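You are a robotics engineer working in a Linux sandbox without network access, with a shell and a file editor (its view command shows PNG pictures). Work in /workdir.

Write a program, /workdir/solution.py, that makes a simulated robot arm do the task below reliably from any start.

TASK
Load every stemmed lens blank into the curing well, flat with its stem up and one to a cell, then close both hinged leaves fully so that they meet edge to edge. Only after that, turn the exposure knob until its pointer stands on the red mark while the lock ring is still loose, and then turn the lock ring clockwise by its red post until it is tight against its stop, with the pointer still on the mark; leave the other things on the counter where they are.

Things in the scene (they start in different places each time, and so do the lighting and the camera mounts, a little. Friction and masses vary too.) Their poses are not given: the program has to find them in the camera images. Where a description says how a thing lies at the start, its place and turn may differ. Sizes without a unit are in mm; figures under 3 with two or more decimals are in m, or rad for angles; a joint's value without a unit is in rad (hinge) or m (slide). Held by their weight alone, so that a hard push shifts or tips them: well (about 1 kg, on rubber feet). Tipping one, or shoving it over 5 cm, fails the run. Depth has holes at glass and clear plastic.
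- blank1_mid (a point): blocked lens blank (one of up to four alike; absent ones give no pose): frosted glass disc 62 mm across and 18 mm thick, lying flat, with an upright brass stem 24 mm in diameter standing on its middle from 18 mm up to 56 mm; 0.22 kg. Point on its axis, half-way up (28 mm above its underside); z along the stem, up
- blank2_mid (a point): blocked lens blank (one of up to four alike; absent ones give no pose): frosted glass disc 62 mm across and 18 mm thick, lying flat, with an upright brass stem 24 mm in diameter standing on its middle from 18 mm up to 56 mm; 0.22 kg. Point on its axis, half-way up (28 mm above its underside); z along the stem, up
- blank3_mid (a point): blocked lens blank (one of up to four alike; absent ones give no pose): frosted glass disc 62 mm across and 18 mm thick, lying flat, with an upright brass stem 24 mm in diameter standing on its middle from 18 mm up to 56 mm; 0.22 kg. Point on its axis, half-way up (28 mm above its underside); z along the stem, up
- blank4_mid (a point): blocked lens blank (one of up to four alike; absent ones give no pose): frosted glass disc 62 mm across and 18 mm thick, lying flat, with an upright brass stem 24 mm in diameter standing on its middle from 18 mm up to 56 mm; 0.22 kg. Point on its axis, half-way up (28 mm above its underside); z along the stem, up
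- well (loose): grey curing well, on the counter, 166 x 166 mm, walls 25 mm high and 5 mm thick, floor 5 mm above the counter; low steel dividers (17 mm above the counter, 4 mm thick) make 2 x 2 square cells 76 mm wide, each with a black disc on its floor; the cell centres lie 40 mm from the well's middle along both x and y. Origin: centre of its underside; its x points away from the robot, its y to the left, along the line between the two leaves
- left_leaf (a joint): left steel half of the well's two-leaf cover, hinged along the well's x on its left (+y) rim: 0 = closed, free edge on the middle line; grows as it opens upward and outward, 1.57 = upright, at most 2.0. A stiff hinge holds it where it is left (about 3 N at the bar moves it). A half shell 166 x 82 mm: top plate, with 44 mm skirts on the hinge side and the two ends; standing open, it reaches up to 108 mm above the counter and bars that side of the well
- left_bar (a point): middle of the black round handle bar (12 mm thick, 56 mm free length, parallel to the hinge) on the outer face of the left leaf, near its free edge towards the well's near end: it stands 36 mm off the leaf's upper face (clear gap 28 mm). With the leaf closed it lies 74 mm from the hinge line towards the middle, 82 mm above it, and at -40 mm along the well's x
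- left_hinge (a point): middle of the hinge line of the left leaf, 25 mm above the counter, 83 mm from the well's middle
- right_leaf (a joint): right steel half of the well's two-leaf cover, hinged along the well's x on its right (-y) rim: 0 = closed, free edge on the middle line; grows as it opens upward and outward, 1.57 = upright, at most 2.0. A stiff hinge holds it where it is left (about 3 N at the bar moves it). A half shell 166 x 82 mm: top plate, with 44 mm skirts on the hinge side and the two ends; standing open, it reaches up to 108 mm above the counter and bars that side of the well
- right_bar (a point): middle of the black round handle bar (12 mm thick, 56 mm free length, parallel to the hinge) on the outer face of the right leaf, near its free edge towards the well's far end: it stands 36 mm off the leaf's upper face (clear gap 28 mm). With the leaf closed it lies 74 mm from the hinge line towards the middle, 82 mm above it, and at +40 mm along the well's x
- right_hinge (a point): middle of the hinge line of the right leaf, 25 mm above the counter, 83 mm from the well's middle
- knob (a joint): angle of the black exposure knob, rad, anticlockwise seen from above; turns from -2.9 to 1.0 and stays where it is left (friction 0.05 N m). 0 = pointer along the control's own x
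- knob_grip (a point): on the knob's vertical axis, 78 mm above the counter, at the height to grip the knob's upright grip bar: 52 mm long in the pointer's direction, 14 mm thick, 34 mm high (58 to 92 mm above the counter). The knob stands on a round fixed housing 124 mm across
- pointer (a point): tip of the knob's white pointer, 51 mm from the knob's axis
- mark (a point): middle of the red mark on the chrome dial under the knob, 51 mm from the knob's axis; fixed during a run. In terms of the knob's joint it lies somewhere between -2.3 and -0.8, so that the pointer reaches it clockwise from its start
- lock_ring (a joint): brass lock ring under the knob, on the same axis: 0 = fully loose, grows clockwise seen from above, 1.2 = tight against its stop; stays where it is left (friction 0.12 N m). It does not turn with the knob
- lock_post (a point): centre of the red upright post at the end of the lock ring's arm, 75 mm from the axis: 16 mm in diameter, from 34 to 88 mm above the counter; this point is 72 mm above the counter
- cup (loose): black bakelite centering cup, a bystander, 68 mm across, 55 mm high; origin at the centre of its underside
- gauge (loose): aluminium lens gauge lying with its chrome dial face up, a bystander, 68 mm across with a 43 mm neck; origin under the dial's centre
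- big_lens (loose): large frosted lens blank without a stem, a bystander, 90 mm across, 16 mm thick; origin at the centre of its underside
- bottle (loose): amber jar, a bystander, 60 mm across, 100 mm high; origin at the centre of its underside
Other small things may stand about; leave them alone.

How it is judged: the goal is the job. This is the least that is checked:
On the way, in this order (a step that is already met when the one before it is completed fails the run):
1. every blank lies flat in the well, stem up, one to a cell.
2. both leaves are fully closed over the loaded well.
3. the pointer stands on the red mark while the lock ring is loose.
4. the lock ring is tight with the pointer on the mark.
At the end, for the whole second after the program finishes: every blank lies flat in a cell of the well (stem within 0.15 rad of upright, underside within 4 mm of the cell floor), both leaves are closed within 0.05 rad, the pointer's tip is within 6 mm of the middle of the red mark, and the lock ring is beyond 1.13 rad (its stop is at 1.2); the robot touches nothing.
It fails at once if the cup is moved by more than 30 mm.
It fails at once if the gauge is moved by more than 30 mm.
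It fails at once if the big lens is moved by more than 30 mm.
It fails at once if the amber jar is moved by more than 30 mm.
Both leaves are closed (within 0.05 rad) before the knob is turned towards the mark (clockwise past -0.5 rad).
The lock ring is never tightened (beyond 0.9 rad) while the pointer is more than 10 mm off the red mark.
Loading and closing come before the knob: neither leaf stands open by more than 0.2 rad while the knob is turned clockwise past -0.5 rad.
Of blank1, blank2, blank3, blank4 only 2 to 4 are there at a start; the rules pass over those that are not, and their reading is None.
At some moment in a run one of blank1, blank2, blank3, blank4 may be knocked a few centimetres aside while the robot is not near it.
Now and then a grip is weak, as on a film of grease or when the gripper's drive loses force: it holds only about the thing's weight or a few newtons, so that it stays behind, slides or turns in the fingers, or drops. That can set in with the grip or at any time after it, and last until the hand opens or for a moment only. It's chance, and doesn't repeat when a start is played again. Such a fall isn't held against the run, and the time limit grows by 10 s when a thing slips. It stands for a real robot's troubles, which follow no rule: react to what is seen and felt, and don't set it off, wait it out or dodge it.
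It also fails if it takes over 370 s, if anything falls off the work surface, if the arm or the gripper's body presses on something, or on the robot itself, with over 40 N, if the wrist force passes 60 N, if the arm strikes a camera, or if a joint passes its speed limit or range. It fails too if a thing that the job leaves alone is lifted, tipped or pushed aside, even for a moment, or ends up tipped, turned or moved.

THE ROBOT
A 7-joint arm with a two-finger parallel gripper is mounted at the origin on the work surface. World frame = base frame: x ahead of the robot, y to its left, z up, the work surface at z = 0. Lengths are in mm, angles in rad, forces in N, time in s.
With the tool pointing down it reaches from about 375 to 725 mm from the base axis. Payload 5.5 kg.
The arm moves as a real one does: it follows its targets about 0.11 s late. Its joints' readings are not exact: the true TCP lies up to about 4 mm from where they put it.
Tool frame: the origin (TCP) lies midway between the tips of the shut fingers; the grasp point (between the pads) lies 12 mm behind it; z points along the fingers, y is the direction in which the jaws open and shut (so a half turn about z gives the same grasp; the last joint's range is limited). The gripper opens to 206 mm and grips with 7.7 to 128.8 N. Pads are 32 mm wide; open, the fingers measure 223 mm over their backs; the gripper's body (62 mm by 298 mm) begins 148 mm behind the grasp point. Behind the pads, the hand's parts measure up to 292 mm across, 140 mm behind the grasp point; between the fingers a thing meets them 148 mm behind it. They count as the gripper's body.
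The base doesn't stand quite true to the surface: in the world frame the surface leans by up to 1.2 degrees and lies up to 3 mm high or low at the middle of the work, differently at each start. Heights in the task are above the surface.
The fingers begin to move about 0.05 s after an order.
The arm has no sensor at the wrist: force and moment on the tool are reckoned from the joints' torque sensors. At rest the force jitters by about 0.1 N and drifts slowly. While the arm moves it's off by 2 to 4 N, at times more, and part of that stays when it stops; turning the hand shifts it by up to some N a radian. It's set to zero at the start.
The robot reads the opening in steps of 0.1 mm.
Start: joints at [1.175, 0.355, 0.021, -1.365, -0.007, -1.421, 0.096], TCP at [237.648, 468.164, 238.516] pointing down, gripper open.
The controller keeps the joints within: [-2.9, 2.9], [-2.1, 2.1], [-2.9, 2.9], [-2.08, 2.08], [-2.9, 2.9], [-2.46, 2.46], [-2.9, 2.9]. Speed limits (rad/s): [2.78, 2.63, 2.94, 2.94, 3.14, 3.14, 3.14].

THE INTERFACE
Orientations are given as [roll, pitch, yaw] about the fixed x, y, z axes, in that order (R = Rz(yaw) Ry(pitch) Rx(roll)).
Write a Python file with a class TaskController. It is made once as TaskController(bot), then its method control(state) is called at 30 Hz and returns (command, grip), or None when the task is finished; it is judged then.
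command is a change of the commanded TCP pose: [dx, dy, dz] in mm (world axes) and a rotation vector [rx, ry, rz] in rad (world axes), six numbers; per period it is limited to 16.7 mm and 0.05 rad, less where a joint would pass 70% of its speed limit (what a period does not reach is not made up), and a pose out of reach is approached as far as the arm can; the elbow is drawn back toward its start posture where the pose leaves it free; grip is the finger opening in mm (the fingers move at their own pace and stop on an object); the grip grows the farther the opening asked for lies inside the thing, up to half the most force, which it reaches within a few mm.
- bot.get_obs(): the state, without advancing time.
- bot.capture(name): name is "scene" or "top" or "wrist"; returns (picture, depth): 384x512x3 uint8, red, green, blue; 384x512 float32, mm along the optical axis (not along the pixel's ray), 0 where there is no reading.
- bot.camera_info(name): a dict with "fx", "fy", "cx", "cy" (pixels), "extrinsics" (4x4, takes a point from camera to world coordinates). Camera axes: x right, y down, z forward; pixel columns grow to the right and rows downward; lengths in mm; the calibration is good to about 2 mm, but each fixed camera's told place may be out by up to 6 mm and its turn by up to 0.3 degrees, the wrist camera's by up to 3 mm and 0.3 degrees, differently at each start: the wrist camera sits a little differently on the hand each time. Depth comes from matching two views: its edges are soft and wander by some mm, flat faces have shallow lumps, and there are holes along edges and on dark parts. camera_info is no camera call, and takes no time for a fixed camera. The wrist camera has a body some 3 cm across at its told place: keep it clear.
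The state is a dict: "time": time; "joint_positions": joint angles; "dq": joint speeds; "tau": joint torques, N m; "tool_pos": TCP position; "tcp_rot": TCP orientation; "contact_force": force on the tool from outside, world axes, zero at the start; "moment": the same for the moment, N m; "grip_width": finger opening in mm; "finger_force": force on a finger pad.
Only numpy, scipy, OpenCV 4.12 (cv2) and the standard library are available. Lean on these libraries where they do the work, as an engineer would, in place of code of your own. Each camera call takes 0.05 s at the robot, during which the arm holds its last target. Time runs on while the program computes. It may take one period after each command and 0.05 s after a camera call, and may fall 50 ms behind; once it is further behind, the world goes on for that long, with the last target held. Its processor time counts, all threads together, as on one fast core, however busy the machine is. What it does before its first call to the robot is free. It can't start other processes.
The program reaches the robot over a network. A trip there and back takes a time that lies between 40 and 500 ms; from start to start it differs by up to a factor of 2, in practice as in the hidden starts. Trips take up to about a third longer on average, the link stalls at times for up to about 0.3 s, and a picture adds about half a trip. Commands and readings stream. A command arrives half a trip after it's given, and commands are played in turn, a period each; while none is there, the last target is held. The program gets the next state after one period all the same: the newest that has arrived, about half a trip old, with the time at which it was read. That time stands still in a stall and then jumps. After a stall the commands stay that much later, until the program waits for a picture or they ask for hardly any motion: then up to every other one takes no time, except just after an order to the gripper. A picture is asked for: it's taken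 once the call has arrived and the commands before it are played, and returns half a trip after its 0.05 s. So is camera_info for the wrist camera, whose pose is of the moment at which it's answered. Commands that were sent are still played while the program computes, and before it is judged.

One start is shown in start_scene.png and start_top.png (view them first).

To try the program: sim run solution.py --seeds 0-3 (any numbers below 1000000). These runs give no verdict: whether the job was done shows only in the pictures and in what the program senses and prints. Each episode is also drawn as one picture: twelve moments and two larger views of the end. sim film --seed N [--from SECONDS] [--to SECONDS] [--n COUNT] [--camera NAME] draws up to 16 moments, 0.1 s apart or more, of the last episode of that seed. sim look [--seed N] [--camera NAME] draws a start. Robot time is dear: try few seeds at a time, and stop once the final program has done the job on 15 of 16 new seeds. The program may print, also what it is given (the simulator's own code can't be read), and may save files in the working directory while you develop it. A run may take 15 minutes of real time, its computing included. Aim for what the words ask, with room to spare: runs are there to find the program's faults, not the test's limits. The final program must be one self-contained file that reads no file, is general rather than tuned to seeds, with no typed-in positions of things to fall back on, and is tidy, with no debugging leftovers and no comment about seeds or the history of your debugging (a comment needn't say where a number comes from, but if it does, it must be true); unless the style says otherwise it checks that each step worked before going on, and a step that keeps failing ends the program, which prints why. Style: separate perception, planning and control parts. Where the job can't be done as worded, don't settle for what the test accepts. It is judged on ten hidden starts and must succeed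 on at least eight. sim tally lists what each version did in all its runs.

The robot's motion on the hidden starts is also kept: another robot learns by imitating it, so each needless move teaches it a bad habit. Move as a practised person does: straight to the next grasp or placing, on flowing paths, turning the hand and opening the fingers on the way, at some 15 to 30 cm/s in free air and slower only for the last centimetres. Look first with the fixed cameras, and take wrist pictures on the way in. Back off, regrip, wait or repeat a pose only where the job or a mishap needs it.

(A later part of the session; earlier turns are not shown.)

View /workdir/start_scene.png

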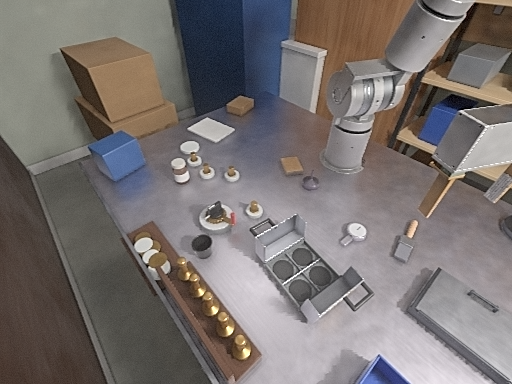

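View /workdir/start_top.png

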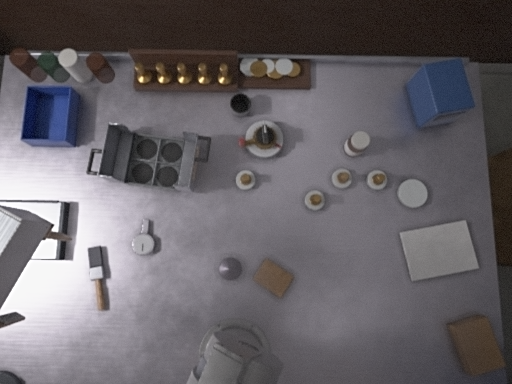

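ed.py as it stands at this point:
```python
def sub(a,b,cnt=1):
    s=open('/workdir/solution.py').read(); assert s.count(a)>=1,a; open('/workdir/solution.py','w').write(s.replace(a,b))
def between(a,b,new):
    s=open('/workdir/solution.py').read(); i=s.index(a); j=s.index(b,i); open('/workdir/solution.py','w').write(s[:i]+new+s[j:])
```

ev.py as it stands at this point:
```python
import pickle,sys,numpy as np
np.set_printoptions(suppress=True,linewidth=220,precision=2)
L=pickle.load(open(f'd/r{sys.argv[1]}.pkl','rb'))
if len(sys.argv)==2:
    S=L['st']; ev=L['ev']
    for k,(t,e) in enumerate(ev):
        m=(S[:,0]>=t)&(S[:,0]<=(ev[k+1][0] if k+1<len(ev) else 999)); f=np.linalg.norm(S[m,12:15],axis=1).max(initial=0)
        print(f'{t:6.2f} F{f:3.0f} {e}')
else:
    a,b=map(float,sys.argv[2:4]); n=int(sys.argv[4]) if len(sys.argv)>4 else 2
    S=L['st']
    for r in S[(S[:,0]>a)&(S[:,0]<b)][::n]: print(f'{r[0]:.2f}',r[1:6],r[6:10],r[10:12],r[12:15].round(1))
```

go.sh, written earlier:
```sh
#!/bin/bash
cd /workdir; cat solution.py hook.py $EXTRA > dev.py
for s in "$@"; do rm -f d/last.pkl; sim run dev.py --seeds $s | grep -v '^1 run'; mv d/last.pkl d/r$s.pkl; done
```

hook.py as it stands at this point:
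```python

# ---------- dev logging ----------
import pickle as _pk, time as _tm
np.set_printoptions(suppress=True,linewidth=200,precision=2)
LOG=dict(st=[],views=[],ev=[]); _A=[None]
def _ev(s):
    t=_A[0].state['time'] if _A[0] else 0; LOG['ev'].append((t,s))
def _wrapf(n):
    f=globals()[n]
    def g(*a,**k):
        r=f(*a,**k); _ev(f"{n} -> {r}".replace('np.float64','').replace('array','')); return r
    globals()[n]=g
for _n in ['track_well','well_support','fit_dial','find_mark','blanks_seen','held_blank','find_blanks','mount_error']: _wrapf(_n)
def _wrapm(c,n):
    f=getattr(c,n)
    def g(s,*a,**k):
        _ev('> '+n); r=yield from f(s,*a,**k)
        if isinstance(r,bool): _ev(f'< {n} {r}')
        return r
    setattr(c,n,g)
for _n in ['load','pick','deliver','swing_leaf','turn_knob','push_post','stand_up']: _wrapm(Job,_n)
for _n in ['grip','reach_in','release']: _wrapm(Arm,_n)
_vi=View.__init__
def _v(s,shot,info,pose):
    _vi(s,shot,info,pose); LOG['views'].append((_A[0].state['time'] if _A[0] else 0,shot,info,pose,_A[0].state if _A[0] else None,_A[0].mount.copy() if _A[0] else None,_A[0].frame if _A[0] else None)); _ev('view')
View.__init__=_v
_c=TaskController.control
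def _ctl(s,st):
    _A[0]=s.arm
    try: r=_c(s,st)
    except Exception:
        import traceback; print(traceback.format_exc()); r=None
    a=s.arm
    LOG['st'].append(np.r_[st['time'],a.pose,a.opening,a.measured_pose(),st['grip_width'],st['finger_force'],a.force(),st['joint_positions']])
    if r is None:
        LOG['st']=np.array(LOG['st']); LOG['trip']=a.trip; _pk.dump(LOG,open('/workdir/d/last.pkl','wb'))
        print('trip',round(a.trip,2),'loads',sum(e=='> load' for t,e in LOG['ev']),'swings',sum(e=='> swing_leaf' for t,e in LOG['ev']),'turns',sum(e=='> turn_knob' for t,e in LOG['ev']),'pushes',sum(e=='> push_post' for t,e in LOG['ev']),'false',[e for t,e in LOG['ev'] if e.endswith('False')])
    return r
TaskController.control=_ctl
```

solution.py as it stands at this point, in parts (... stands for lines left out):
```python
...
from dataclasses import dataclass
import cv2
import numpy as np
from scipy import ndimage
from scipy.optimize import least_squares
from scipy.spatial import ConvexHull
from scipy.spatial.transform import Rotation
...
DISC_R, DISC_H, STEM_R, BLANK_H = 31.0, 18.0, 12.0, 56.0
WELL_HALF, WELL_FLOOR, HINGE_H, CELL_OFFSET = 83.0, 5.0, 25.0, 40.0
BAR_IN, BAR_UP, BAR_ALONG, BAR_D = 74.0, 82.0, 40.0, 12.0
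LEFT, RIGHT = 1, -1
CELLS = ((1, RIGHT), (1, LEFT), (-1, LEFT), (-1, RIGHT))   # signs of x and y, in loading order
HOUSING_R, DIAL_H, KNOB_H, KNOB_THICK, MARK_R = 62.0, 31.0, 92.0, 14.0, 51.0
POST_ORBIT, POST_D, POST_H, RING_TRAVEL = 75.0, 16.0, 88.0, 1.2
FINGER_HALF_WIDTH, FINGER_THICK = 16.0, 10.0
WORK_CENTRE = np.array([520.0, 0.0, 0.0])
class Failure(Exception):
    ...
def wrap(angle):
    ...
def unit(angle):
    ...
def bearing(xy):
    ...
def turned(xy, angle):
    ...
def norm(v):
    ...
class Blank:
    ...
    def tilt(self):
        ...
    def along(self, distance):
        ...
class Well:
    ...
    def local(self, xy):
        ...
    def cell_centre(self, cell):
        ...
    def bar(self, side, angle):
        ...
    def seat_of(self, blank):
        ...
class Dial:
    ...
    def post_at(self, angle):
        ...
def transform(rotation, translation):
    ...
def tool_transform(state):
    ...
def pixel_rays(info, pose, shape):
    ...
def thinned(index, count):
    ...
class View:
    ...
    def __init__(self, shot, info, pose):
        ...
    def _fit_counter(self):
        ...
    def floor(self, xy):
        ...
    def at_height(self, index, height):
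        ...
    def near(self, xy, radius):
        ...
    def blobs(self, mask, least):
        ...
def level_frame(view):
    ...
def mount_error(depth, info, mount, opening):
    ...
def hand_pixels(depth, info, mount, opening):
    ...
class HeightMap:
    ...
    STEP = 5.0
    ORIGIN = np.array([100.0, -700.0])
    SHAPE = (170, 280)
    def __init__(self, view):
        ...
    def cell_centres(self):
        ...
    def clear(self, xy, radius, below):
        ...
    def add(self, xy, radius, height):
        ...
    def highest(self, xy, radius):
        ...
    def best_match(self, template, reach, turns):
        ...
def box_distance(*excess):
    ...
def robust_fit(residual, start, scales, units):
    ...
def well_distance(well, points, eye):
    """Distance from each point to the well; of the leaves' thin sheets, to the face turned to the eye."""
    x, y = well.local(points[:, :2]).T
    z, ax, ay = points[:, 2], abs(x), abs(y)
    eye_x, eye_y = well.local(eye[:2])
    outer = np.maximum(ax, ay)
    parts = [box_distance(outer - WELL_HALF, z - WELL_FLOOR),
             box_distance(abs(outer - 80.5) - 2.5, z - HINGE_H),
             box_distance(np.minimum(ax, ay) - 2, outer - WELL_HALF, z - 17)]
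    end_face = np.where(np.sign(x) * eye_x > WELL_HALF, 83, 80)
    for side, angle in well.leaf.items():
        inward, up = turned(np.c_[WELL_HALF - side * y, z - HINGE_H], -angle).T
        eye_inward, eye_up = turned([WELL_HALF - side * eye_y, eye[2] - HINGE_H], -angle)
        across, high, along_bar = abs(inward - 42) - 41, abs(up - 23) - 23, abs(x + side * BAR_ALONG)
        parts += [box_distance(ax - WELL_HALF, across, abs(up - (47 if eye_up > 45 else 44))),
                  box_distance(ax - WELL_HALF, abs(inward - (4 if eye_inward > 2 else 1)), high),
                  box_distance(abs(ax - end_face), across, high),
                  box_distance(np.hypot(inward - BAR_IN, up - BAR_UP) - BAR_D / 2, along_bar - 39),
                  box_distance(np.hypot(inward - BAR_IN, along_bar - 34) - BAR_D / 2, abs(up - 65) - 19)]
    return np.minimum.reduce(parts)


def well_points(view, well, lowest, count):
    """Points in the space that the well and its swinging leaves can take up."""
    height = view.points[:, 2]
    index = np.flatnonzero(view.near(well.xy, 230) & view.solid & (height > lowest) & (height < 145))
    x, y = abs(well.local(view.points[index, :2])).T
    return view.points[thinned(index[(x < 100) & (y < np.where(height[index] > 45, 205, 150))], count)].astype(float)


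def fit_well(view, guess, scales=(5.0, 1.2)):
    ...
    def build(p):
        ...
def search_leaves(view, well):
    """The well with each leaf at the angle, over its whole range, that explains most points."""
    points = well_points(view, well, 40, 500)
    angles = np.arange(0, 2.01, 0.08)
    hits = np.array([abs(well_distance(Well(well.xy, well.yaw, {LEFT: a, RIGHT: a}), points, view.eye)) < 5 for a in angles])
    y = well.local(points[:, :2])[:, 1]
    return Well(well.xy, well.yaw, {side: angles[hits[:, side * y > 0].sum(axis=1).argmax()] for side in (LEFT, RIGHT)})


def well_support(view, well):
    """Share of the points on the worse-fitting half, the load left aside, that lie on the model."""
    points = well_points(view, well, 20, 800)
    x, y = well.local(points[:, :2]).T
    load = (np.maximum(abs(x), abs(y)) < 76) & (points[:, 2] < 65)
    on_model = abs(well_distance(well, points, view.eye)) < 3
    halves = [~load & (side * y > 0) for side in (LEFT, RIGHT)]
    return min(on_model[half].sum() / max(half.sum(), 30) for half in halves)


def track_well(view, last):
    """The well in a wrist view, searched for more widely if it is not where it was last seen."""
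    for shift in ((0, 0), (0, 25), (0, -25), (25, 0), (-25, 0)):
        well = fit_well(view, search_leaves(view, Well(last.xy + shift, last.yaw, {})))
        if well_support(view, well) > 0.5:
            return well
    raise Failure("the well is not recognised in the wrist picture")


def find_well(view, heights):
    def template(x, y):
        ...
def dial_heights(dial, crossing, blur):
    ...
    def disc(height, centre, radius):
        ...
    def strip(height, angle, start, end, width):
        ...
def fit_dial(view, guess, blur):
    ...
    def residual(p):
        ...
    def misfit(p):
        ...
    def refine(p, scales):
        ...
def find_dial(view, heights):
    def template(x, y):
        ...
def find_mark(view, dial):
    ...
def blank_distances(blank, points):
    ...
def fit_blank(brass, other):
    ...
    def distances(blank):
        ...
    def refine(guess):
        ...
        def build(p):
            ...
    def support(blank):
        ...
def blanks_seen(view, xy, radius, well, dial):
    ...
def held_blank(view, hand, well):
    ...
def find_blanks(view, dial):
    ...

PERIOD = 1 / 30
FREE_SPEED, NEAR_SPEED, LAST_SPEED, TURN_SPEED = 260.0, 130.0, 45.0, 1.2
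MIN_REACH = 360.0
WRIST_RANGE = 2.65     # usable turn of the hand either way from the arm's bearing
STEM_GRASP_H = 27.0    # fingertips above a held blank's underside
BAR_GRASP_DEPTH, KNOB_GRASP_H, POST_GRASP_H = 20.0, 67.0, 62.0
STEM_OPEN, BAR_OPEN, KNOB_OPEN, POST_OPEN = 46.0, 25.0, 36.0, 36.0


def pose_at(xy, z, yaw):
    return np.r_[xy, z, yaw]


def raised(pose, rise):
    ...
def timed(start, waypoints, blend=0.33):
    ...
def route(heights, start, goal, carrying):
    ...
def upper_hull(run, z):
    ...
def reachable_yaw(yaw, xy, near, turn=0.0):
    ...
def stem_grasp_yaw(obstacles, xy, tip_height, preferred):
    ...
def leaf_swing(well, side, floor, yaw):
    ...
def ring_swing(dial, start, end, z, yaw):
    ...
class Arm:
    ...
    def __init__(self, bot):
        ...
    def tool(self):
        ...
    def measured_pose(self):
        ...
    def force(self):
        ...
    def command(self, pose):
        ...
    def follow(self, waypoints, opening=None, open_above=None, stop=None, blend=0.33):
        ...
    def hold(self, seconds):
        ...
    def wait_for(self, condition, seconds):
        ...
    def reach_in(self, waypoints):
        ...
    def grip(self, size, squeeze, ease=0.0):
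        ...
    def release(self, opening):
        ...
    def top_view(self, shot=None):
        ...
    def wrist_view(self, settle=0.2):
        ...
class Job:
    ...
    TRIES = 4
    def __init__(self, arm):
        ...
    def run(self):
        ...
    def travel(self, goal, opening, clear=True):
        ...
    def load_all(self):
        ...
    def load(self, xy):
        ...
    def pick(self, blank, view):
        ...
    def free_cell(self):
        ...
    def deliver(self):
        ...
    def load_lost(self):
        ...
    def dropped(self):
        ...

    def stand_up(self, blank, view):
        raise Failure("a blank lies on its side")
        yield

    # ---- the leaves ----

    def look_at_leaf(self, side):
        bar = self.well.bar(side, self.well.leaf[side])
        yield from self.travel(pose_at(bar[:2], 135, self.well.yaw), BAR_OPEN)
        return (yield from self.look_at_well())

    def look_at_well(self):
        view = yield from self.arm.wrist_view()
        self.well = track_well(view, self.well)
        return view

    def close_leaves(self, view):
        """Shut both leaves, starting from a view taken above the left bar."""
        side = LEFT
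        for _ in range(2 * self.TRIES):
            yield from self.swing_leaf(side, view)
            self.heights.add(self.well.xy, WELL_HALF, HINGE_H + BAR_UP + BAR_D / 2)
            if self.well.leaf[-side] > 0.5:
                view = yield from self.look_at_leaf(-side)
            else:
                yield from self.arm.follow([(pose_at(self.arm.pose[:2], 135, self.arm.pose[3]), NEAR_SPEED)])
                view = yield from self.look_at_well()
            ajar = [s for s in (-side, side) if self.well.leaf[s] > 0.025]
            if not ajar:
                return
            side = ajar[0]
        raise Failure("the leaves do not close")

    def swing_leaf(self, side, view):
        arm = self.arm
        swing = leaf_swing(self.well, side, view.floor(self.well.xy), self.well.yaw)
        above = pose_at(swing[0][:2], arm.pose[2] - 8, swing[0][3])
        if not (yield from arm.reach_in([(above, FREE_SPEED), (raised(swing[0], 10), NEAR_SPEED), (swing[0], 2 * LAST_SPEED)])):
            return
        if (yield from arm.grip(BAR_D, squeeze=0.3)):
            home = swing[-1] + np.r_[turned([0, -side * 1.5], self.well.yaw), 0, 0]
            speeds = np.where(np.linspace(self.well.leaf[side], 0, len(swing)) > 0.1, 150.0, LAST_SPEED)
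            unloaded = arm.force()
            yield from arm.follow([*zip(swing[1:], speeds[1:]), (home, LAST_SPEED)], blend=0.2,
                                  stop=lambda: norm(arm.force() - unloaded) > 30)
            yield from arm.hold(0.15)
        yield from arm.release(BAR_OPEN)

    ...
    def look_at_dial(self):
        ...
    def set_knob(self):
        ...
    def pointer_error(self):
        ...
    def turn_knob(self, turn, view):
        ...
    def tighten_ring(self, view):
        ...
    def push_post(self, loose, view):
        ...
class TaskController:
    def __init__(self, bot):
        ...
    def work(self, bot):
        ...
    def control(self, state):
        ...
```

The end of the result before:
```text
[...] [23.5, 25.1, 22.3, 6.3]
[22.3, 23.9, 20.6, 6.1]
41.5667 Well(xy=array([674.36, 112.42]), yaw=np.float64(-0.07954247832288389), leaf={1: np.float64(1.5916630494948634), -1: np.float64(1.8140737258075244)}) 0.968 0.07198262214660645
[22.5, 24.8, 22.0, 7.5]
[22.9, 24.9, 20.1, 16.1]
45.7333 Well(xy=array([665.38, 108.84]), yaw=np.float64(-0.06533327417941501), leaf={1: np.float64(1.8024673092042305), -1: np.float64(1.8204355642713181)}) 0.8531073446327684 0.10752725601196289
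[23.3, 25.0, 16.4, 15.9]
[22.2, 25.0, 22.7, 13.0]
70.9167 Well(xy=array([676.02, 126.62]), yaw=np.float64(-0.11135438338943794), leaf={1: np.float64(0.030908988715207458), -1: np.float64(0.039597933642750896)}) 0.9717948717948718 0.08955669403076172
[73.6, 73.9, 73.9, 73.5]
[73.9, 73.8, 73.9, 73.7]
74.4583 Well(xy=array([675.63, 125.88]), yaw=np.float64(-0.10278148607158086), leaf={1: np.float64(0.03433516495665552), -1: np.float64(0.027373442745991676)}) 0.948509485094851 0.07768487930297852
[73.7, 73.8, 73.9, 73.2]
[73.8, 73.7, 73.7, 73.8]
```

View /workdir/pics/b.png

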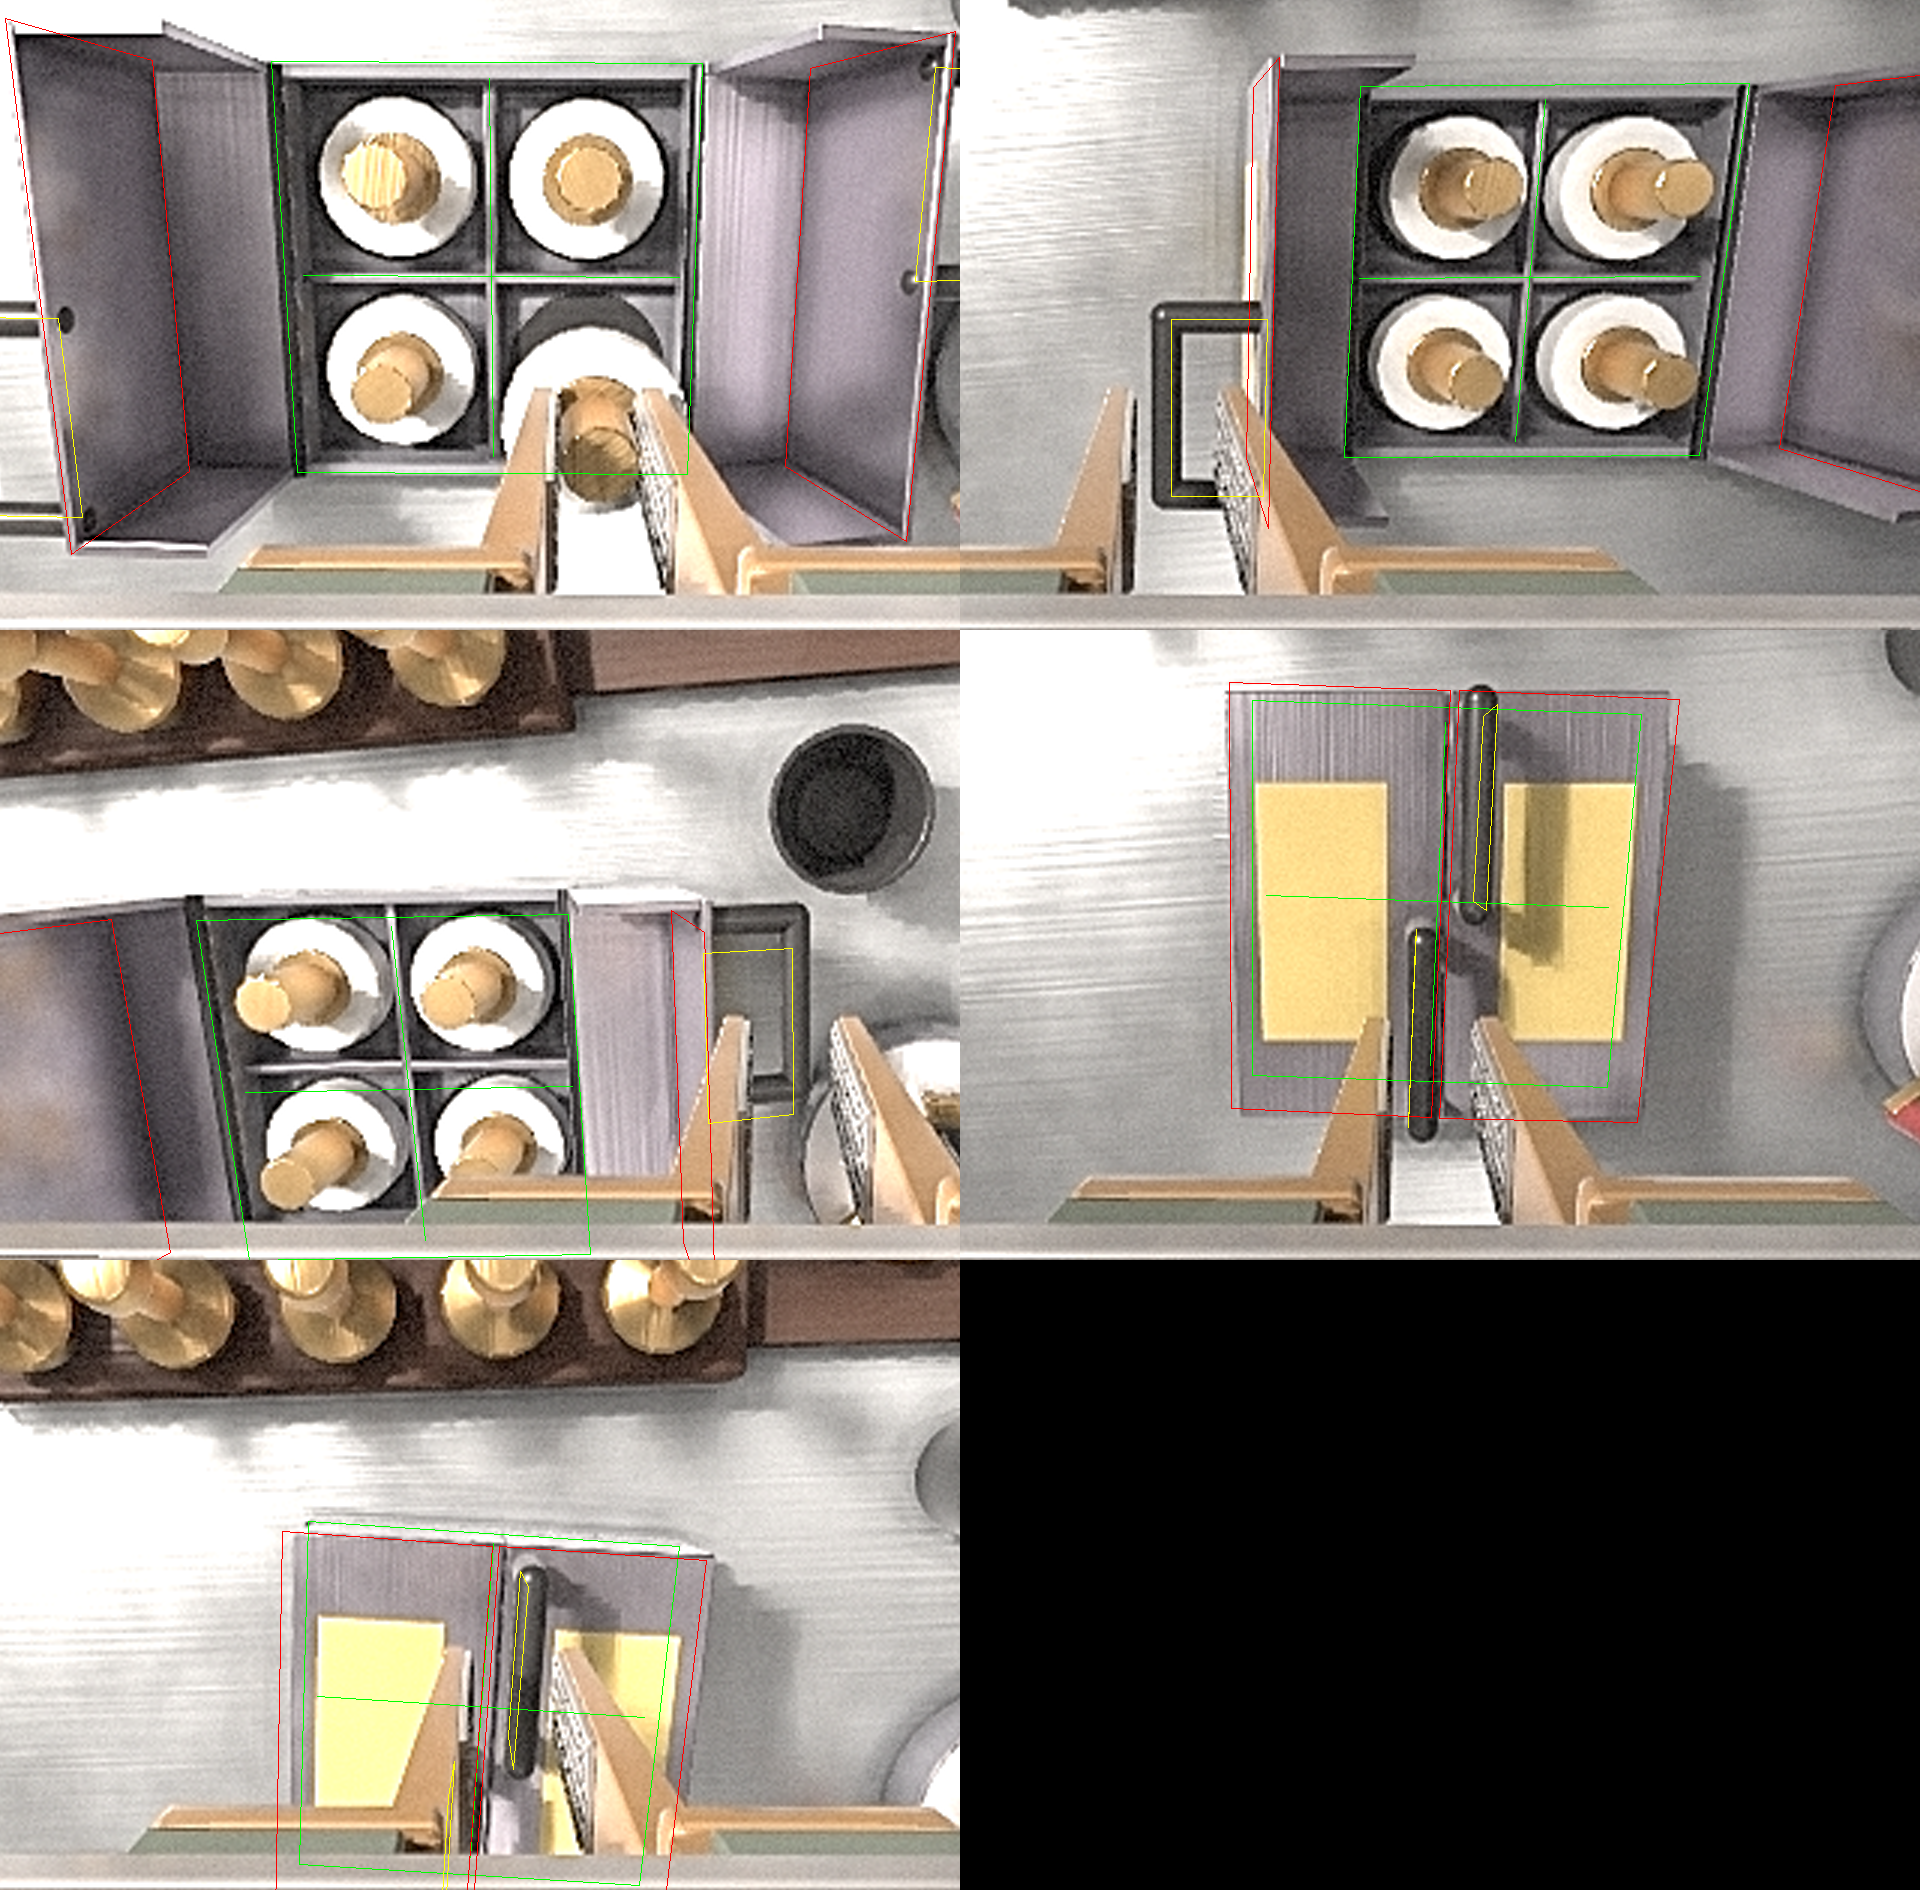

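```bash
cd /workdir; python3 - <<'E'
from ed import *
sub('''    return view.points[thinned(index[(x < 100) & (y < np.where(height[index] > 45, 205, 150))], count)].astype(float)''',
'''    load = (np.maximum(x, y) < 73) & (height[index] < 66)
    return view.points[thinned(index[~load & (x < 100) & (y < np.where(height[index] > 45, 205, 150))], count)].astype(float)''')
sub('"""Points in the space that the well and its swinging leaves can take up."""','"""Points in the space that the well\'s walls and swinging leaves can take up, without the load."""')
between('    x, y = well.local(points[:, :2]).T\n    load','def track_well','''    y = well.local(points[:, :2])[:, 1]
    on_model = abs(well_distance(well, points, view.eye)) < 3
    return min(on_model[side * y > 0].sum() / max((side * y > 0).sum(), 30) for side in (LEFT, RIGHT))


''')
sub("Share of the points on the worse-fitting half, the load left aside, that lie on the model.","Share of the points that lie on the model, on the half of the well that fits worse.")
E
cat > t5.py <<'E'
src=open('solution.py').read()
src=src.replace("(47 if eye_up > 45 else 44)","(K[0] if eye_up > 45 else K[1])").replace("(4 if eye_inward > 2 else 1)","(K[2] if eye_inward > 2 else 1)").replace("inward - BAR_IN","inward - K[3]").replace("up - BAR_UP","up - K[4]").replace("83, 80)","83, K[5])")
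exec(src)
K=np.array([48,45,4,74,82,80.])
import pickle,time,sys
np.set_printoptions(suppress=True,linewidth=200,precision=2)
for seed,T in((0,(10,21,31,34)),(5,(8,18,28,38,42,46,51,56,60))):
    L=pickle.load(open(f'd/r{seed}.pkl','rb'))
    t,shot,i,pose,*_=L['views'][1]; v=View(shot,i,pose); w=find_well(v,HeightMap(v))
    for t,shot,i,pose,st,M,F in L['views'][2:]:
        if round(t) in T and i['fx']<300:
            v=View(shot,i,pose); v.valid&=~hand_pixels(shot[1],i,M,st['grip_width'])
            K[:]=K0=[48,45,4,74,82,80.]
            w=track_well(v,w); R=[]
            for d in((6,0),(-6,0),(0,6),(0,-6)):
                x=track_well(v,Well(w.xy+d,w.yaw,{})); R.append(x.xy-w.xy)
            P=well_points(v,w,9,6000)
            def res(p):
                K[:]=p[5:]; return np.r_[well_distance(Well(p[:2],p[2],{1:p[3],-1:p[4]}),P,v.eye),0.3*(K-K0)]
            p=least_squares(res,np.r_[w.xy,w.yaw,w.leaf[1],w.leaf[-1],K0],loss='cauchy',f_scale=1,x_scale=[1,1,.01,.01,.01]+[1]*6).x
            print(seed,round(t),w.xy,np.array([w.yaw,*w.leaf.values()])*100,abs(np.array(R)).max(0),'|',p[:2]-w.xy,p[2:5]*100,p[5:])
E
python3 t5.py
```

```text
0 10 [511.79 269.89] [-17.52 159.37 179.95] [0.29 0.14] | [ 0.04 -0.33] [-17.52 162.25 181.37] [48.   43.73  4.84 74.58 81.68 80.  ]
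0 21 [512.85 266.88] [-17.7  160.93 178.97] [0.07 0.04] | [-0.39 -0.  ] [-17.81 162.38 180.71] [48.   43.98  4.81 74.28 81.9  79.29]
0 31 [515.1  269.75] [-17.78 160.29 179.36] [0.09 0.18] | [-0.5   0.15] [-17.82 161.97 181.06] [  48.     43.85    4.75   74.39 -130.38   79.24]
0 34 [513.21 268.04] [-17.52 160.92 177.83] [0.1 0.1] | [-0.58 -0.08] [-17.65 161.69 180.72] [47.19 43.95  4.71 73.68 82.41 79.11]
5 8 [673.93 116.63] [ -7.62 159.17 183.6 ] [0.12 0.14] | [ 0.54 -0.33] [ -7.95 160.5  183.13] [48.   44.36  3.08 73.   82.65 80.  ]
5 18 [673.76 113.63] [ -8.34 158.54 182.48] [0.18 0.06] | [ 0.19 -0.25] [ -8.33 160.85 183.66] [48.   43.99  4.9  74.7  82.25 80.  ]
5 28 [675.13 110.93] [ -8.32 162.17 183.33] [0.25 0.07] | [-0.19  1.75] [ -8.46 157.24 185.46] [48.   45.43  0.83 69.85 83.18 79.62]
5 38 [676.02 110.72] [ -8.78 159.24 181.7 ] [0.22 0.12] | [-0.31  0.08] [ -8.71 160.63 183.23] [48.   44.1   4.82 74.36 82.34 79.19]
5 42 [674.41 113.09] [ -7.84 158.93 180.72] [0.14 0.11] | [-0.39  0.15] [ -8.14 160.6  182.94] [46.87 44.37  4.82 74.33 82.26 79.11]
5 46 [675.25 107.65] [ -6.45 179.27 182.54] [0.29 0.11] | [0.16 0.09] [ -6.32 180.59 183.  ] [48.   44.43  4.52 73.85 82.64 80.  ]
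5 51 [674.1  125.67] [ -4.9  178.39  22.76] [0.27 0.54] | [-0.33 -0.88] [ -5.64 180.92  21.61] [48.55 45.61  5.15 74.68 82.41 79.71]
5 56 [675.33 126.09] [-4.09  1.23 22.69] [0.56 0.23] | [0.22 0.74] [-5.53 -0.12 21.83] [48.73 45.    0.48 74.21 82.4  81.66]
5 60 [674.37 129.38] [-5.52  1.49  2.61] [0.27 0.85] | [ 0.24 -1.38] [-5.09 -0.16  1.42] [48.75 45.    0.36 74.17 82.28 80.  ]
```

```bash
cd /workdir; python3 - <<'E'
from ed import *
sub("(47 if eye_up > 45 else 44)","(48.5 if eye_up > 46 else 44)")
sub("(4 if eye_inward > 2 else 1)","(5 if eye_inward > 3 else 1)")
sub("WELL_HALF, 83, 80)","WELL_HALF, 83, 79)")
sub("abs(up - 23) - 23","abs(up - 24) - 24")
sub("46.0, 25.0, 36.0, 36.0","46.0, 31.0, 36.0, 36.0")
between("    def look_at_leaf","    def look_at_well",'''    def look_at_leaf(self, side):
        """Look from above a leaf's bar; from the far bar, a little short of it, to see the whole well."""
        bar = self.well.bar(side, self.well.leaf[side])
        short = BAR_ALONG * unit(self.well.yaw) if side == RIGHT else 0
        yield from self.travel(pose_at(bar[:2] - short, 135, self.well.yaw), BAR_OPEN)
        return (yield from self.look_at_well())

''')
between("        above = pose_at(swing[0][:2], arm.pose[2] - 8","            return\n        if (yield from arm.grip(BAR_D",'''        above = pose_at(swing[0][:2], min(max(swing[0][2] + 45, 122), arm.pose[2]), swing[0][3])
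        if not (yield from arm.reach_in([(above, NEAR_SPEED), (swing[0], 2 * LAST_SPEED)])):
''')
sub("self.well.leaf[s] > 0.025","self.well.leaf[s] > 0.028")
sub('''            if self.well.leaf[-side] > 0.5:
''','''            if self.well.leaf[-side] > 0.1:
''')
E
cat >> hook.py <<'E'
E
cat > sm.py <<'E'
import pickle,sys,numpy as np,re
for s in sys.argv[1:]:
    L=pickle.load(open(f'd/r{s}.pkl','rb')); S=L['st']; ev=L['ev']; print('== seed',s)
    top=[(t,e) for t,e in ev if e[:2]=='> ' and e[2:] in('pick','deliver','swing_leaf','turn_knob','push_post','load','stand_up')]
    print('  F:',' '.join(f"{e[2:6]}{np.linalg.norm(S[(S[:,0]>=t)&(S[:,0]<=(top[k+1][0] if k+1<len(top) else 999)),12:15],axis=1).max(initial=0):.0f}" for k,(t,e) in enumerate(top)),' q7',S[:,21].min().round(2),S[:,21].max().round(2),'q4',S[:,18].min().round(2))
    n=lambda e:np.array([float(x) for x in re.findall(r'-?\d+\.\d*(?:e-?\d+)?',e)])
    W=[n(e) for t,e in ev if e.startswith('track_well')]
    print('  well',*[f'({w[0]:.0f},{w[1]:.0f},{w[2]:.2f}|{w[3]:.3f},{w[4]:.3f})' for w in W[-4:]],'sup',min([n(e)[0] for t,e in ev if e.startswith('well_sup')],default=0).__round__(2))
    D=[n(e) for t,e in ev if e.startswith('fit_dial')]; M=[n(e) for t,e in ev if e.startswith('find_mark')]
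    print('  dial',*[f'({w[0]:.1f},{w[1]:.1f}|{w[2]:.3f},{w[3]:.3f})' for w in D[1:]],'mark',*M,'travel',round(D[1][3]-D[-1][3],3) if len(D)>1 else 0, [e for t,e in ev if e.startswith('mount')])
    B=[e for t,e in ev if e.startswith('blanks_seen')]
    if len(W)>2 and B:
        w=W[-3]; b=n(B[-1]).reshape(-1,6); c,sn=np.cos(w[2]),np.sin(w[2]); print('  seats',(abs((b[:,:2]-w[:2])@[[c,-sn],[sn,c]])-40).round(1).tolist())
E
./go.sh 5 1 6; python3 sm.py 5 1 6
```

```text
seed 5: ran (67.0 s, 1.64 s of it while the program computed)
  peaks (forces smoothed over 0.04 s; joint_speed as a share of its limit): {'wrist_N': 26.03, 'joint_speed': 0.38}
  printed:
    done
    trip 0.17 loads 4 swings 2 turns 1 pushes 1 false []
seed 5 drawn, picture: /workdir/pics/film_12_5.png
seed 1: ran (48.37 s, 1.24 s of it while the program computed)
  peaks (forces smoothed over 0.04 s; joint_speed as a share of its limit): {'wrist_N': 16.92, 'joint_speed': 0.36}
  printed:
    done
    trip 0.13 loads 2 swings 2 turns 1 pushes 1 false []
seed 1 drawn, picture: /workdir/pics/film_13_1.png
seed 6: ran (48.37 s, 1.23 s of it while the program computed)
  peaks (forces smoothed over 0.04 s; joint_speed as a share of its limit): {'wrist_N': 21.03, 'joint_speed': 0.35}
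  printed:
    done
    trip 0.21 loads 2 swings 2 turns 1 pushes 1 false []
seed 6 drawn, picture: /workdir/pics/film_14_6.png
== seed 5
  F: load5 pick5 deli7 load7 pick5 deli6 load7 pick5 deli18 load8 pick6 deli12 swin13 swin12 turn27 push12  q7 -0.36 1.93 q4 -1.96
  well (676,111,-0.09|1.606,1.834) (674,113,-0.08|1.601,1.837) (676,116,-0.08|0.001,1.835) (674,117,-0.08|0.004,0.006) sup 0.85
  dial (614.3,-136.7|0.240,2.200) (611.2,-136.7|-1.659,2.208) (611.4,-136.3|-1.650,1.255) mark [-1.65625407] travel 0.945 ['mount_error -> [2.19 0.55 0.  ]']
  seats [[-0.4, 0.4], [0.0, 2.8], [0.1, -2.5], [-0.0, -2.4]]
== seed 1
  F: load5 pick7 deli7 load6 pick7 deli7 swin8 swin11 turn20 push20  q7 -1.08 1.84 q4 -1.96
  well (488,276,0.16|1.632,1.800) (487,274,0.16|1.642,1.811) (486,277,0.17|-0.003,1.812) (483,278,0.17|-0.001,0.015) sup 0.97
  dial (641.0,-138.0|0.821,2.305) (640.1,-136.4|-1.118,2.311) (640.2,-136.2|-1.122,1.342) mark [-1.11932459] travel 0.963 ['mount_error -> [-0.77 -2.27  0.  ]']
  seats [[0.3, -1.8], [0.7, -2.8]]
== seed 6
  F: load5 pick4 deli8 load5 pick6 deli15 swin10 swin12 turn20 push22  q7 -0.29 2.46 q4 -1.78
  well (617,88,-0.05|1.793,1.709) (614,90,-0.05|1.799,1.711) (615,91,-0.04|0.009,1.712) (614,95,-0.02|0.009,0.007) sup 0.96
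  dial (599.0,-206.5|-0.441,1.615) (600.1,-205.6|-1.380,1.621) (600.5,-206.1|-1.356,0.620) mark [-1.371018] travel 0.995 ['mount_error -> [0.27 0.68 0.  ]']
  seats [[-1.5, 3.2], [-2.3, 7.0]]
```

```bash
cd /workdir; for s in 5 1 6; do t=$(python3 ev.py $s | grep '> push_post' | awk '{print $1}'); python3 ev.py $s $(python3 -c "print($t+1.6,$t+4.2)") 3; echo; done; python3 ev.py 6 | head -42
```

```text
62.42 [599.45 -62.81  57.01  -1.41  17.5 ] [575.   -71.18  56.64  -1.09] [17.55  1.09] [-1.2 -2.8 -0.4]
62.52 [607.38 -61.98  57.01  -1.52  17.5 ] [583.41 -67.62  56.77  -1.19] [17.55  1.09] [-1.2 -2.9  1. ]
62.62 [615.36 -62.    57.01  -1.63  17.5 ] [591.68 -64.61  56.7   -1.3 ] [17.55  1.  ] [-1.4 -3.1  2.3]
62.72 [623.29 -62.87  57.01  -1.73  17.5 ] [599.54 -62.77  56.68  -1.4 ] [17.55  0.99] [ 0.6 -3.4  1.9]
62.81 [630.69 -64.43  57.01  -1.83  17.5 ] [606.76 -61.87  56.68  -1.5 ] [17.55  1.  ] [ 0.3 -3.5  2.1]
62.92 [635.27 -65.7   57.01  -1.9   17.5 ] [615.46 -61.66  56.67  -1.62] [17.55  1.02] [-0.6 -3.5  1. ]
63.02 [636.35 -66.04  57.01  -1.91  17.5 ] [623.49 -62.35  56.64  -1.72] [17.55  1.03] [-0.3 -2.9  1.4]
63.12 [636.81 -66.2   57.01  -1.92  17.5 ] [631.29 -63.85  56.62  -1.82] [17.55  1.04] [ 0.1 -2.5  1.4]
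63.22 [637.46 -66.44  57.01  -1.93  17.5 ] [637.28 -65.31  56.54  -1.88] [17.55  0.95] [ 0.2 -6.   0.8]
63.32 [638.11 -66.69  57.01  -1.94  17.5 ] [637.42 -65.18  56.27  -1.91] [17.55  2.33] [-4.7 -4.7  2.6]
63.42 [638.76 -66.94  57.01  -1.95  17.5 ] [637.51 -64.87  56.04  -1.92] [17.55  1.94] [-4.2 -5.1  3.6]
63.52 [639.4  -67.2   57.01  -1.96  17.5 ] [637.53 -64.56  55.52  -1.93] [17.55  0.48] [-0.4 -4.1  1.9]
63.62 [640.04 -67.46  57.01  -1.97  17.5 ] [637.43 -64.41  54.92  -1.94] [17.55  0.  ] [ 0.9 -4.1  1. ]
63.72 [640.68 -67.73  57.01  -1.98  17.5 ] [637.55 -64.7   54.93  -1.95] [17.55  2.1 ] [-2.1 -0.6 -0.6]
63.82 [640.68 -67.73  57.01  -1.98  36.  ] [637.64 -64.83  54.94  -1.96] [17.55  4.21] [-5.6  2.4 -1. ]
63.92 [640.68 -67.73  57.04  -1.98  36.  ] [637.69 -64.91  54.84  -1.97] [17.66  5.58] [-7.6  4.6  3.5]
64.02 [640.68 -67.73  58.34  -1.98  36.  ] [638.17 -65.63  54.93  -1.97] [21.83  0.  ] [ 0.4 -3.7  0.7]
64.12 [640.68 -67.73  63.94  -1.98  36.  ] [638.81 -67.71  55.13  -1.97] [34.03  0.  ] [ 0.3 -4.  -0.3]
64.22 [640.68 -67.73  74.52  -1.98  36.  ] [639.86 -67.93  56.05  -1.98] [35.74  0.  ] [ 0.1 -3.9 -0.1]
64.32 [640.68 -67.73  87.34  -1.98  36.  ] [641.45 -67.86  58.08  -1.98] [35.95  0.  ] [ 0.2 -3.7 -0.6]
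64.42 [640.68 -67.73 100.33  -1.98  36.  ] [640.56 -67.8   62.39  -1.98] [35.95  0.  ] [ 1.4 -4.3 -2.3]
64.52 [640.68 -67.73 112.54  -1.98  36.  ] [638.7  -67.7   72.26  -1.98] [35.95  0.  ] [ 1.3 -4.  -1.7]
64.62 [640.68 -67.73 121.12  -1.98  36.  ] [640.6  -67.84  86.69  -1.98] [35.95  0.  ] [ 1.5 -3.4 -0.2]
64.72 [640.68 -67.73 124.55  -1.98  36.  ] [642.2  -67.92 101.26  -1.98] [35.95  0.  ] [ 1.8 -3.2  0.3]
64.81 [640.68 -67.73 125.    -1.98  36.  ] [642.28 -67.91 112.67  -1.98] [35.95  0.  ] [ 2.5 -4.4 -0. ]
64.92 [640.68 -67.73 125.    -1.98  36.  ] [642.34 -67.89 122.22  -1.98] [35.95  0.  ] [ 2.5 -3.9  1. ]

44.01 [623.5  -63.48  61.98  -1.35  17.5 ] [603.06 -74.36  61.55  -1.06] [17.55  1.1 ] [-9.2  2.9  0.6]
44.11 [631.36 -62.12  61.98  -1.45  17.5 ] [611.12 -70.65  61.56  -1.16] [17.55  1.06] [-8.4  3.4  1.9]
44.20 [639.32 -61.61  61.98  -1.56  17.5 ] [618.23 -67.86  61.51  -1.26] [17.55  0.98] [-8.   4.1  2.3]
44.31 [647.27 -61.94  61.98  -1.67  17.5 ] [626.6  -65.71  61.52  -1.37] [17.55  0.97] [-7.7  4.4  0.3]
44.41 [654.16 -62.84  61.98  -1.76  17.5 ] [634.49 -64.6   61.51  -1.48] [17.55  0.98] [-9.1  5.3  2.1]
44.51 [657.51 -63.46  61.98  -1.8   17.5 ] [642.51 -64.32  61.49  -1.59] [17.55  0.96] [-7.3  5.5  0.9]
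44.60 [657.98 -63.56  61.98  -1.81  17.5 ] [649.84 -64.84  61.46  -1.68] [17.55  0.97] [-6.7  6.4  0.5]
44.71 [658.73 -63.75  61.98  -1.82  17.5 ] [657.54 -65.84  61.42  -1.77] [17.55  0.83] [-6.3  3.4 -0.9]
44.81 [659.48 -63.94  61.98  -1.83  17.5 ] [658.68 -65.68  61.04  -1.8 ] [17.55  4.14] [-13.4   3.1   3.1]
44.91 [660.23 -64.15  61.98  -1.84  17.5 ] [658.66 -65.63  60.81  -1.81] [17.55  3.57] [-12.9   3.1   6.2]
45.01 [660.98 -64.36  61.98  -1.85  17.5 ] [658.73 -65.26  60.22  -1.82] [17.55  3.8 ] [-13.2   2.2   6.1]
45.11 [661.48 -64.5   61.98  -1.86  36.  ] [658.79 -65.    59.65  -1.83] [17.55  3.88] [-13.3   3.2   7. ]
45.21 [661.48 -64.5   61.98  -1.86  36.  ] [658.81 -64.87  59.16  -1.84] [17.55  4.18] [-13.7   4.5   8.2]
45.31 [661.48 -64.5   62.16  -1.86  36.  ] [658.94 -64.93  59.01  -1.85] [17.98  2.97] [-11.6   3.9   5.5]
45.41 [661.48 -64.5   64.58  -1.86  36.  ] [660.01 -64.54  58.74  -1.86] [31.99  0.  ] [-3.8  5.1  0.3]
45.51 [661.48 -64.5   71.98  -1.86  36.  ] [660.79 -64.17  58.56  -1.86] [35.52  0.  ] [-4.4  5.1 -0.7]
45.61 [661.48 -64.5   83.68  -1.86  36.  ] [662.13 -64.17  60.25  -1.86] [35.95  0.  ] [-3.6  5.1 -1. ]
45.71 [661.48 -64.5   96.65  -1.86  36.  ] [660.74 -64.29  64.32  -1.86] [35.95  0.  ] [-3.8  4.5 -2.6]
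45.81 [661.48 -64.5  109.29  -1.86  36.  ] [659.78 -64.32  73.36  -1.86] [35.95  0.  ] [-4.2  4.7 -2.6]
45.90 [661.48 -64.5  119.2   -1.86  36.  ] [661.07 -64.37  85.89  -1.86] [35.95  0.  ] [-5.4  5.6 -1.7]
46.01 [661.48 -64.5  124.02  -1.86  36.  ] [662.84 -64.44 101.79  -1.86] [35.95  0.  ] [-5.2  5.3 -1. ]
46.11 [661.48 -64.5  124.98  -1.86  36.  ] [663.22 -64.47 114.35  -1.86] [35.95  0.  ] [-5.   6.8 -1.3]
46.21 [661.48 -64.5  125.    -1.86  36.  ] [663.39 -64.45 122.83  -1.86] [35.95  0.  ] [-4.7  4.9 -0.6]
46.31 [661.48 -64.5  125.    -1.86  36.  ] [663.05 -64.43 125.91  -1.86] [35.95  0.  ] [-4.9  5.3 -0.1]
46.41 [661.48 -64.5  125.    -1.86  36.  ] [663.   -64.41 126.05  -1.86] [35.95  0.  ] [-4.9  5.2 -0.7]
46.51 [661.48 -64.5  125.    -1.86  36.  ] [661.37 -64.17 125.24  -1.86] [35.95  0.  ] [-4.1  5.3  0. ]

42.83 [ 636.08 -140.04   63.71   -2.07   17.5 ] [ 609.25 -133.18   63.42   -1.7 ] [17.55  1.09] [-5.  -3.3 -1.1]
42.93 [ 642.86 -144.24   63.71   -2.18   17.5 ] [ 618.53 -135.54   63.55   -1.81] [17.55  1.06] [-4.6 -3.8  1.1]
43.03 [ 649.15 -149.14   63.71   -2.29   17.5 ] [ 626.49 -138.04   63.39   -1.91] [17.55  0.97] [-4.7 -3.7  2.2]
43.13 [ 654.82 -154.58   63.71   -2.39   17.5 ] [ 633.67 -141.19   63.31   -2.02] [17.55  0.95] [-4.8 -3.6  2.5]
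43.23 [ 658.81 -159.05   63.71   -2.47   17.5 ] [ 640.55 -144.73   63.29   -2.13] [17.55  0.85] [-6.2 -4.3  0.2]
43.33 [ 660.17 -160.7    63.71   -2.5    17.5 ] [ 647.34 -147.58   63.17   -2.23] [17.55  0.84] [-6.1 -5.7  0.8]
43.43 [ 660.38 -160.98   63.71   -2.5    17.5 ] [ 653.81 -150.95   63.1    -2.33] [17.55  0.83] [-6.  -4.3  0.4]
43.52 [ 660.74 -161.47   63.71   -2.51   17.5 ] [ 658.91 -155.56   63.07   -2.42] [17.55  0.83] [-6.4 -4.3  0.1]
43.59 [ 660.98 -161.8    63.71   -2.52   17.5 ] [ 661.67 -158.69   63.03   -2.46] [17.55  0.82] [-5.7 -3.6 -0.2]
43.59 [ 660.98 -161.8    63.71   -2.52   17.5 ] [ 661.67 -158.69   63.03   -2.46] [17.55  0.82] [-5.7 -3.6 -0.2]
43.83 [ 661.22 -162.13   63.71   -2.52   17.5 ] [ 661.27 -161.6    62.46   -2.51] [17.55  0.  ] [-3.9 -3.6  0.5]
43.92 [ 661.58 -162.64   63.71   -2.53   17.5 ] [ 661.03 -161.13   62.3    -2.51] [17.55  0.75] [-2.5 -4.3  1.1]
44.03 [ 661.93 -163.14   63.71   -2.54   17.5 ] [ 660.54 -161.6    62.17   -2.51] [17.55  0.04] [-3.5 -4.1  0.6]
44.12 [ 662.27 -163.65   63.71   -2.55   17.5 ] [ 660.91 -161.67   62.13   -2.52] [17.55  0.  ] [-3.9 -4.  -0.3]
44.23 [ 662.61 -164.16   63.71   -2.56   17.5 ] [ 661.88 -161.55   63.19   -2.52] [17.55  0.  ] [-3.8 -4.  -0.1]
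44.33 [ 662.95 -164.67   63.71   -2.56   17.5 ] [ 661.82 -161.86   63.81   -2.52] [17.55  0.  ] [-4.5 -3.8 -0.8]
44.43 [ 663.28 -165.19   63.71   -2.57   17.5 ] [ 661.98 -162.55   63.94   -2.53] [17.55  0.83] [-5.2 -2.4 -0.7]
44.53 [ 663.61 -165.7    63.71   -2.58   17.5 ] [ 662.12 -162.92   63.79   -2.54] [17.55  0.86] [-4.6 -1.9  1.1]
44.63 [ 663.94 -166.22   63.71   -2.59   17.5 ] [ 662.35 -163.38   63.68   -2.55] [17.55  0.88] [-4.3 -1.7  1.4]
44.73 [ 664.26 -166.75   63.71   -2.6    17.5 ] [ 662.59 -163.87   63.62   -2.56] [17.55  0.9 ] [-4.1 -1.5  1.3]
44.83 [ 664.57 -167.27   63.71   -2.6    17.5 ] [ 662.63 -164.03   63.55   -2.56] [17.55  2.14] [-5.5  0.8  3.6]
44.93 [ 664.68 -167.45   63.71   -2.61   36.  ] [ 662.64 -164.12   63.5    -2.57] [17.55  3.52] [-6.7  2.7  5.8]
45.03 [ 664.68 -167.45   63.71   -2.61   36.  ] [ 662.63 -164.18   63.44   -2.58] [17.55  4.53] [-7.7  4.5  8.9]
45.13 [ 664.68 -167.45   64.28   -2.61   36.  ] [ 662.62 -164.27   63.39   -2.59] [17.66  5.52] [-8.9  6.3 11.5]
45.23 [ 664.68 -167.45   68.17   -2.61   36.  ] [ 662.59 -164.33   63.33   -2.59] [17.66  6.4 ] [-9.5  8.1 14.2]
45.33 [ 664.68 -167.45   77.28   -2.61   36.  ] [ 662.58 -164.39   63.28   -2.6 ] [17.66  7.37] [-10.4   9.6  17.2]

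  0.00 F  0 view
  0.00 F  0 view
  0.00 F  0 fit_dial -> Dial(xy=([ 598.63, -208.  ]), pointer=(-0.4454520369440438), post=(1.619393387459449))
  0.00 F  0 find_blanks -> [([ 481.61, -435.42], dtype=float32), ([509.48, -88.31], dtype=float32)]
  0.00 F  5 > load
  4.06 F  0 mount_error -> [0.27 0.68 0.  ]
  4.06 F  0 view
  4.06 F  0 blanks_seen -> [Blank(base=([509.31, -88.09,  -0.86]), axis=([ 0.01, -0.  ,  1.  ]))]
  4.06 F  0 > pick
  4.06 F  4 > reach_in
  5.42 F  3 < reach_in True
  5.42 F  4 > grip
  5.92 F  4 < grip True
  5.92 F  4 < pick True
  5.92 F  8 > deliver
  8.43 F  0 view
  8.43 F  0 held_blank -> Blank(base=([577.19, 131.33,  71.4 ]), axis=([0.  , 0.01, 1.  ]))
  8.43 F  0 well_support -> 0.9795918367346939
  8.43 F  0 track_well -> Well(xy=([613.69,  89.97]), yaw=(-0.048447394957509764), leaf={1: (1.791621622615056), -1: (1.7104966359410618)})
  8.43 F  6 > reach_in
  9.72 F  4 < reach_in True
  9.79 F  4 > release
  9.96 F  5 > load
 13.43 F  0 view
 13.43 F  0 blanks_seen -> [Blank(base=([ 482.38, -432.71,   -0.23]), axis=([-0.,  0.,  1.]))]
 13.43 F  0 > pick
 13.43 F  5 > reach_in
 14.70 F  4 < reach_in True
 14.70 F  6 > grip
 15.20 F  6 < grip True
 15.20 F  6 < pick True
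 15.20 F 15 > deliver
 18.93 F  0 view
 18.93 F  0 held_blank -> Blank(base=([571.13,  49.63,  71.23]), axis=([ 0., -0.,  1.]))
 18.93 F  0 well_support -> 0.9836065573770492
 18.93 F  0 track_well -> Well(xy=([616.8 ,  87.63]), yaw=(-0.051793268110630605), leaf={1: (1.79263824892553), -1: (1.7091971670146426)})
 18.93 F  4 > reach_in
 20.19 F  2 < reach_in True
 20.25 F  7 > release
 22.56 F  0 view
 22.56 F  0 well_support -> 0.9638297872340426
 22.56 F  0 track_well -> Well(xy=([613.71,  90.42]), yaw=(-0.04844253474206753), leaf={1: (1.799224896546391), -1: (1.7111589671661929)})
```

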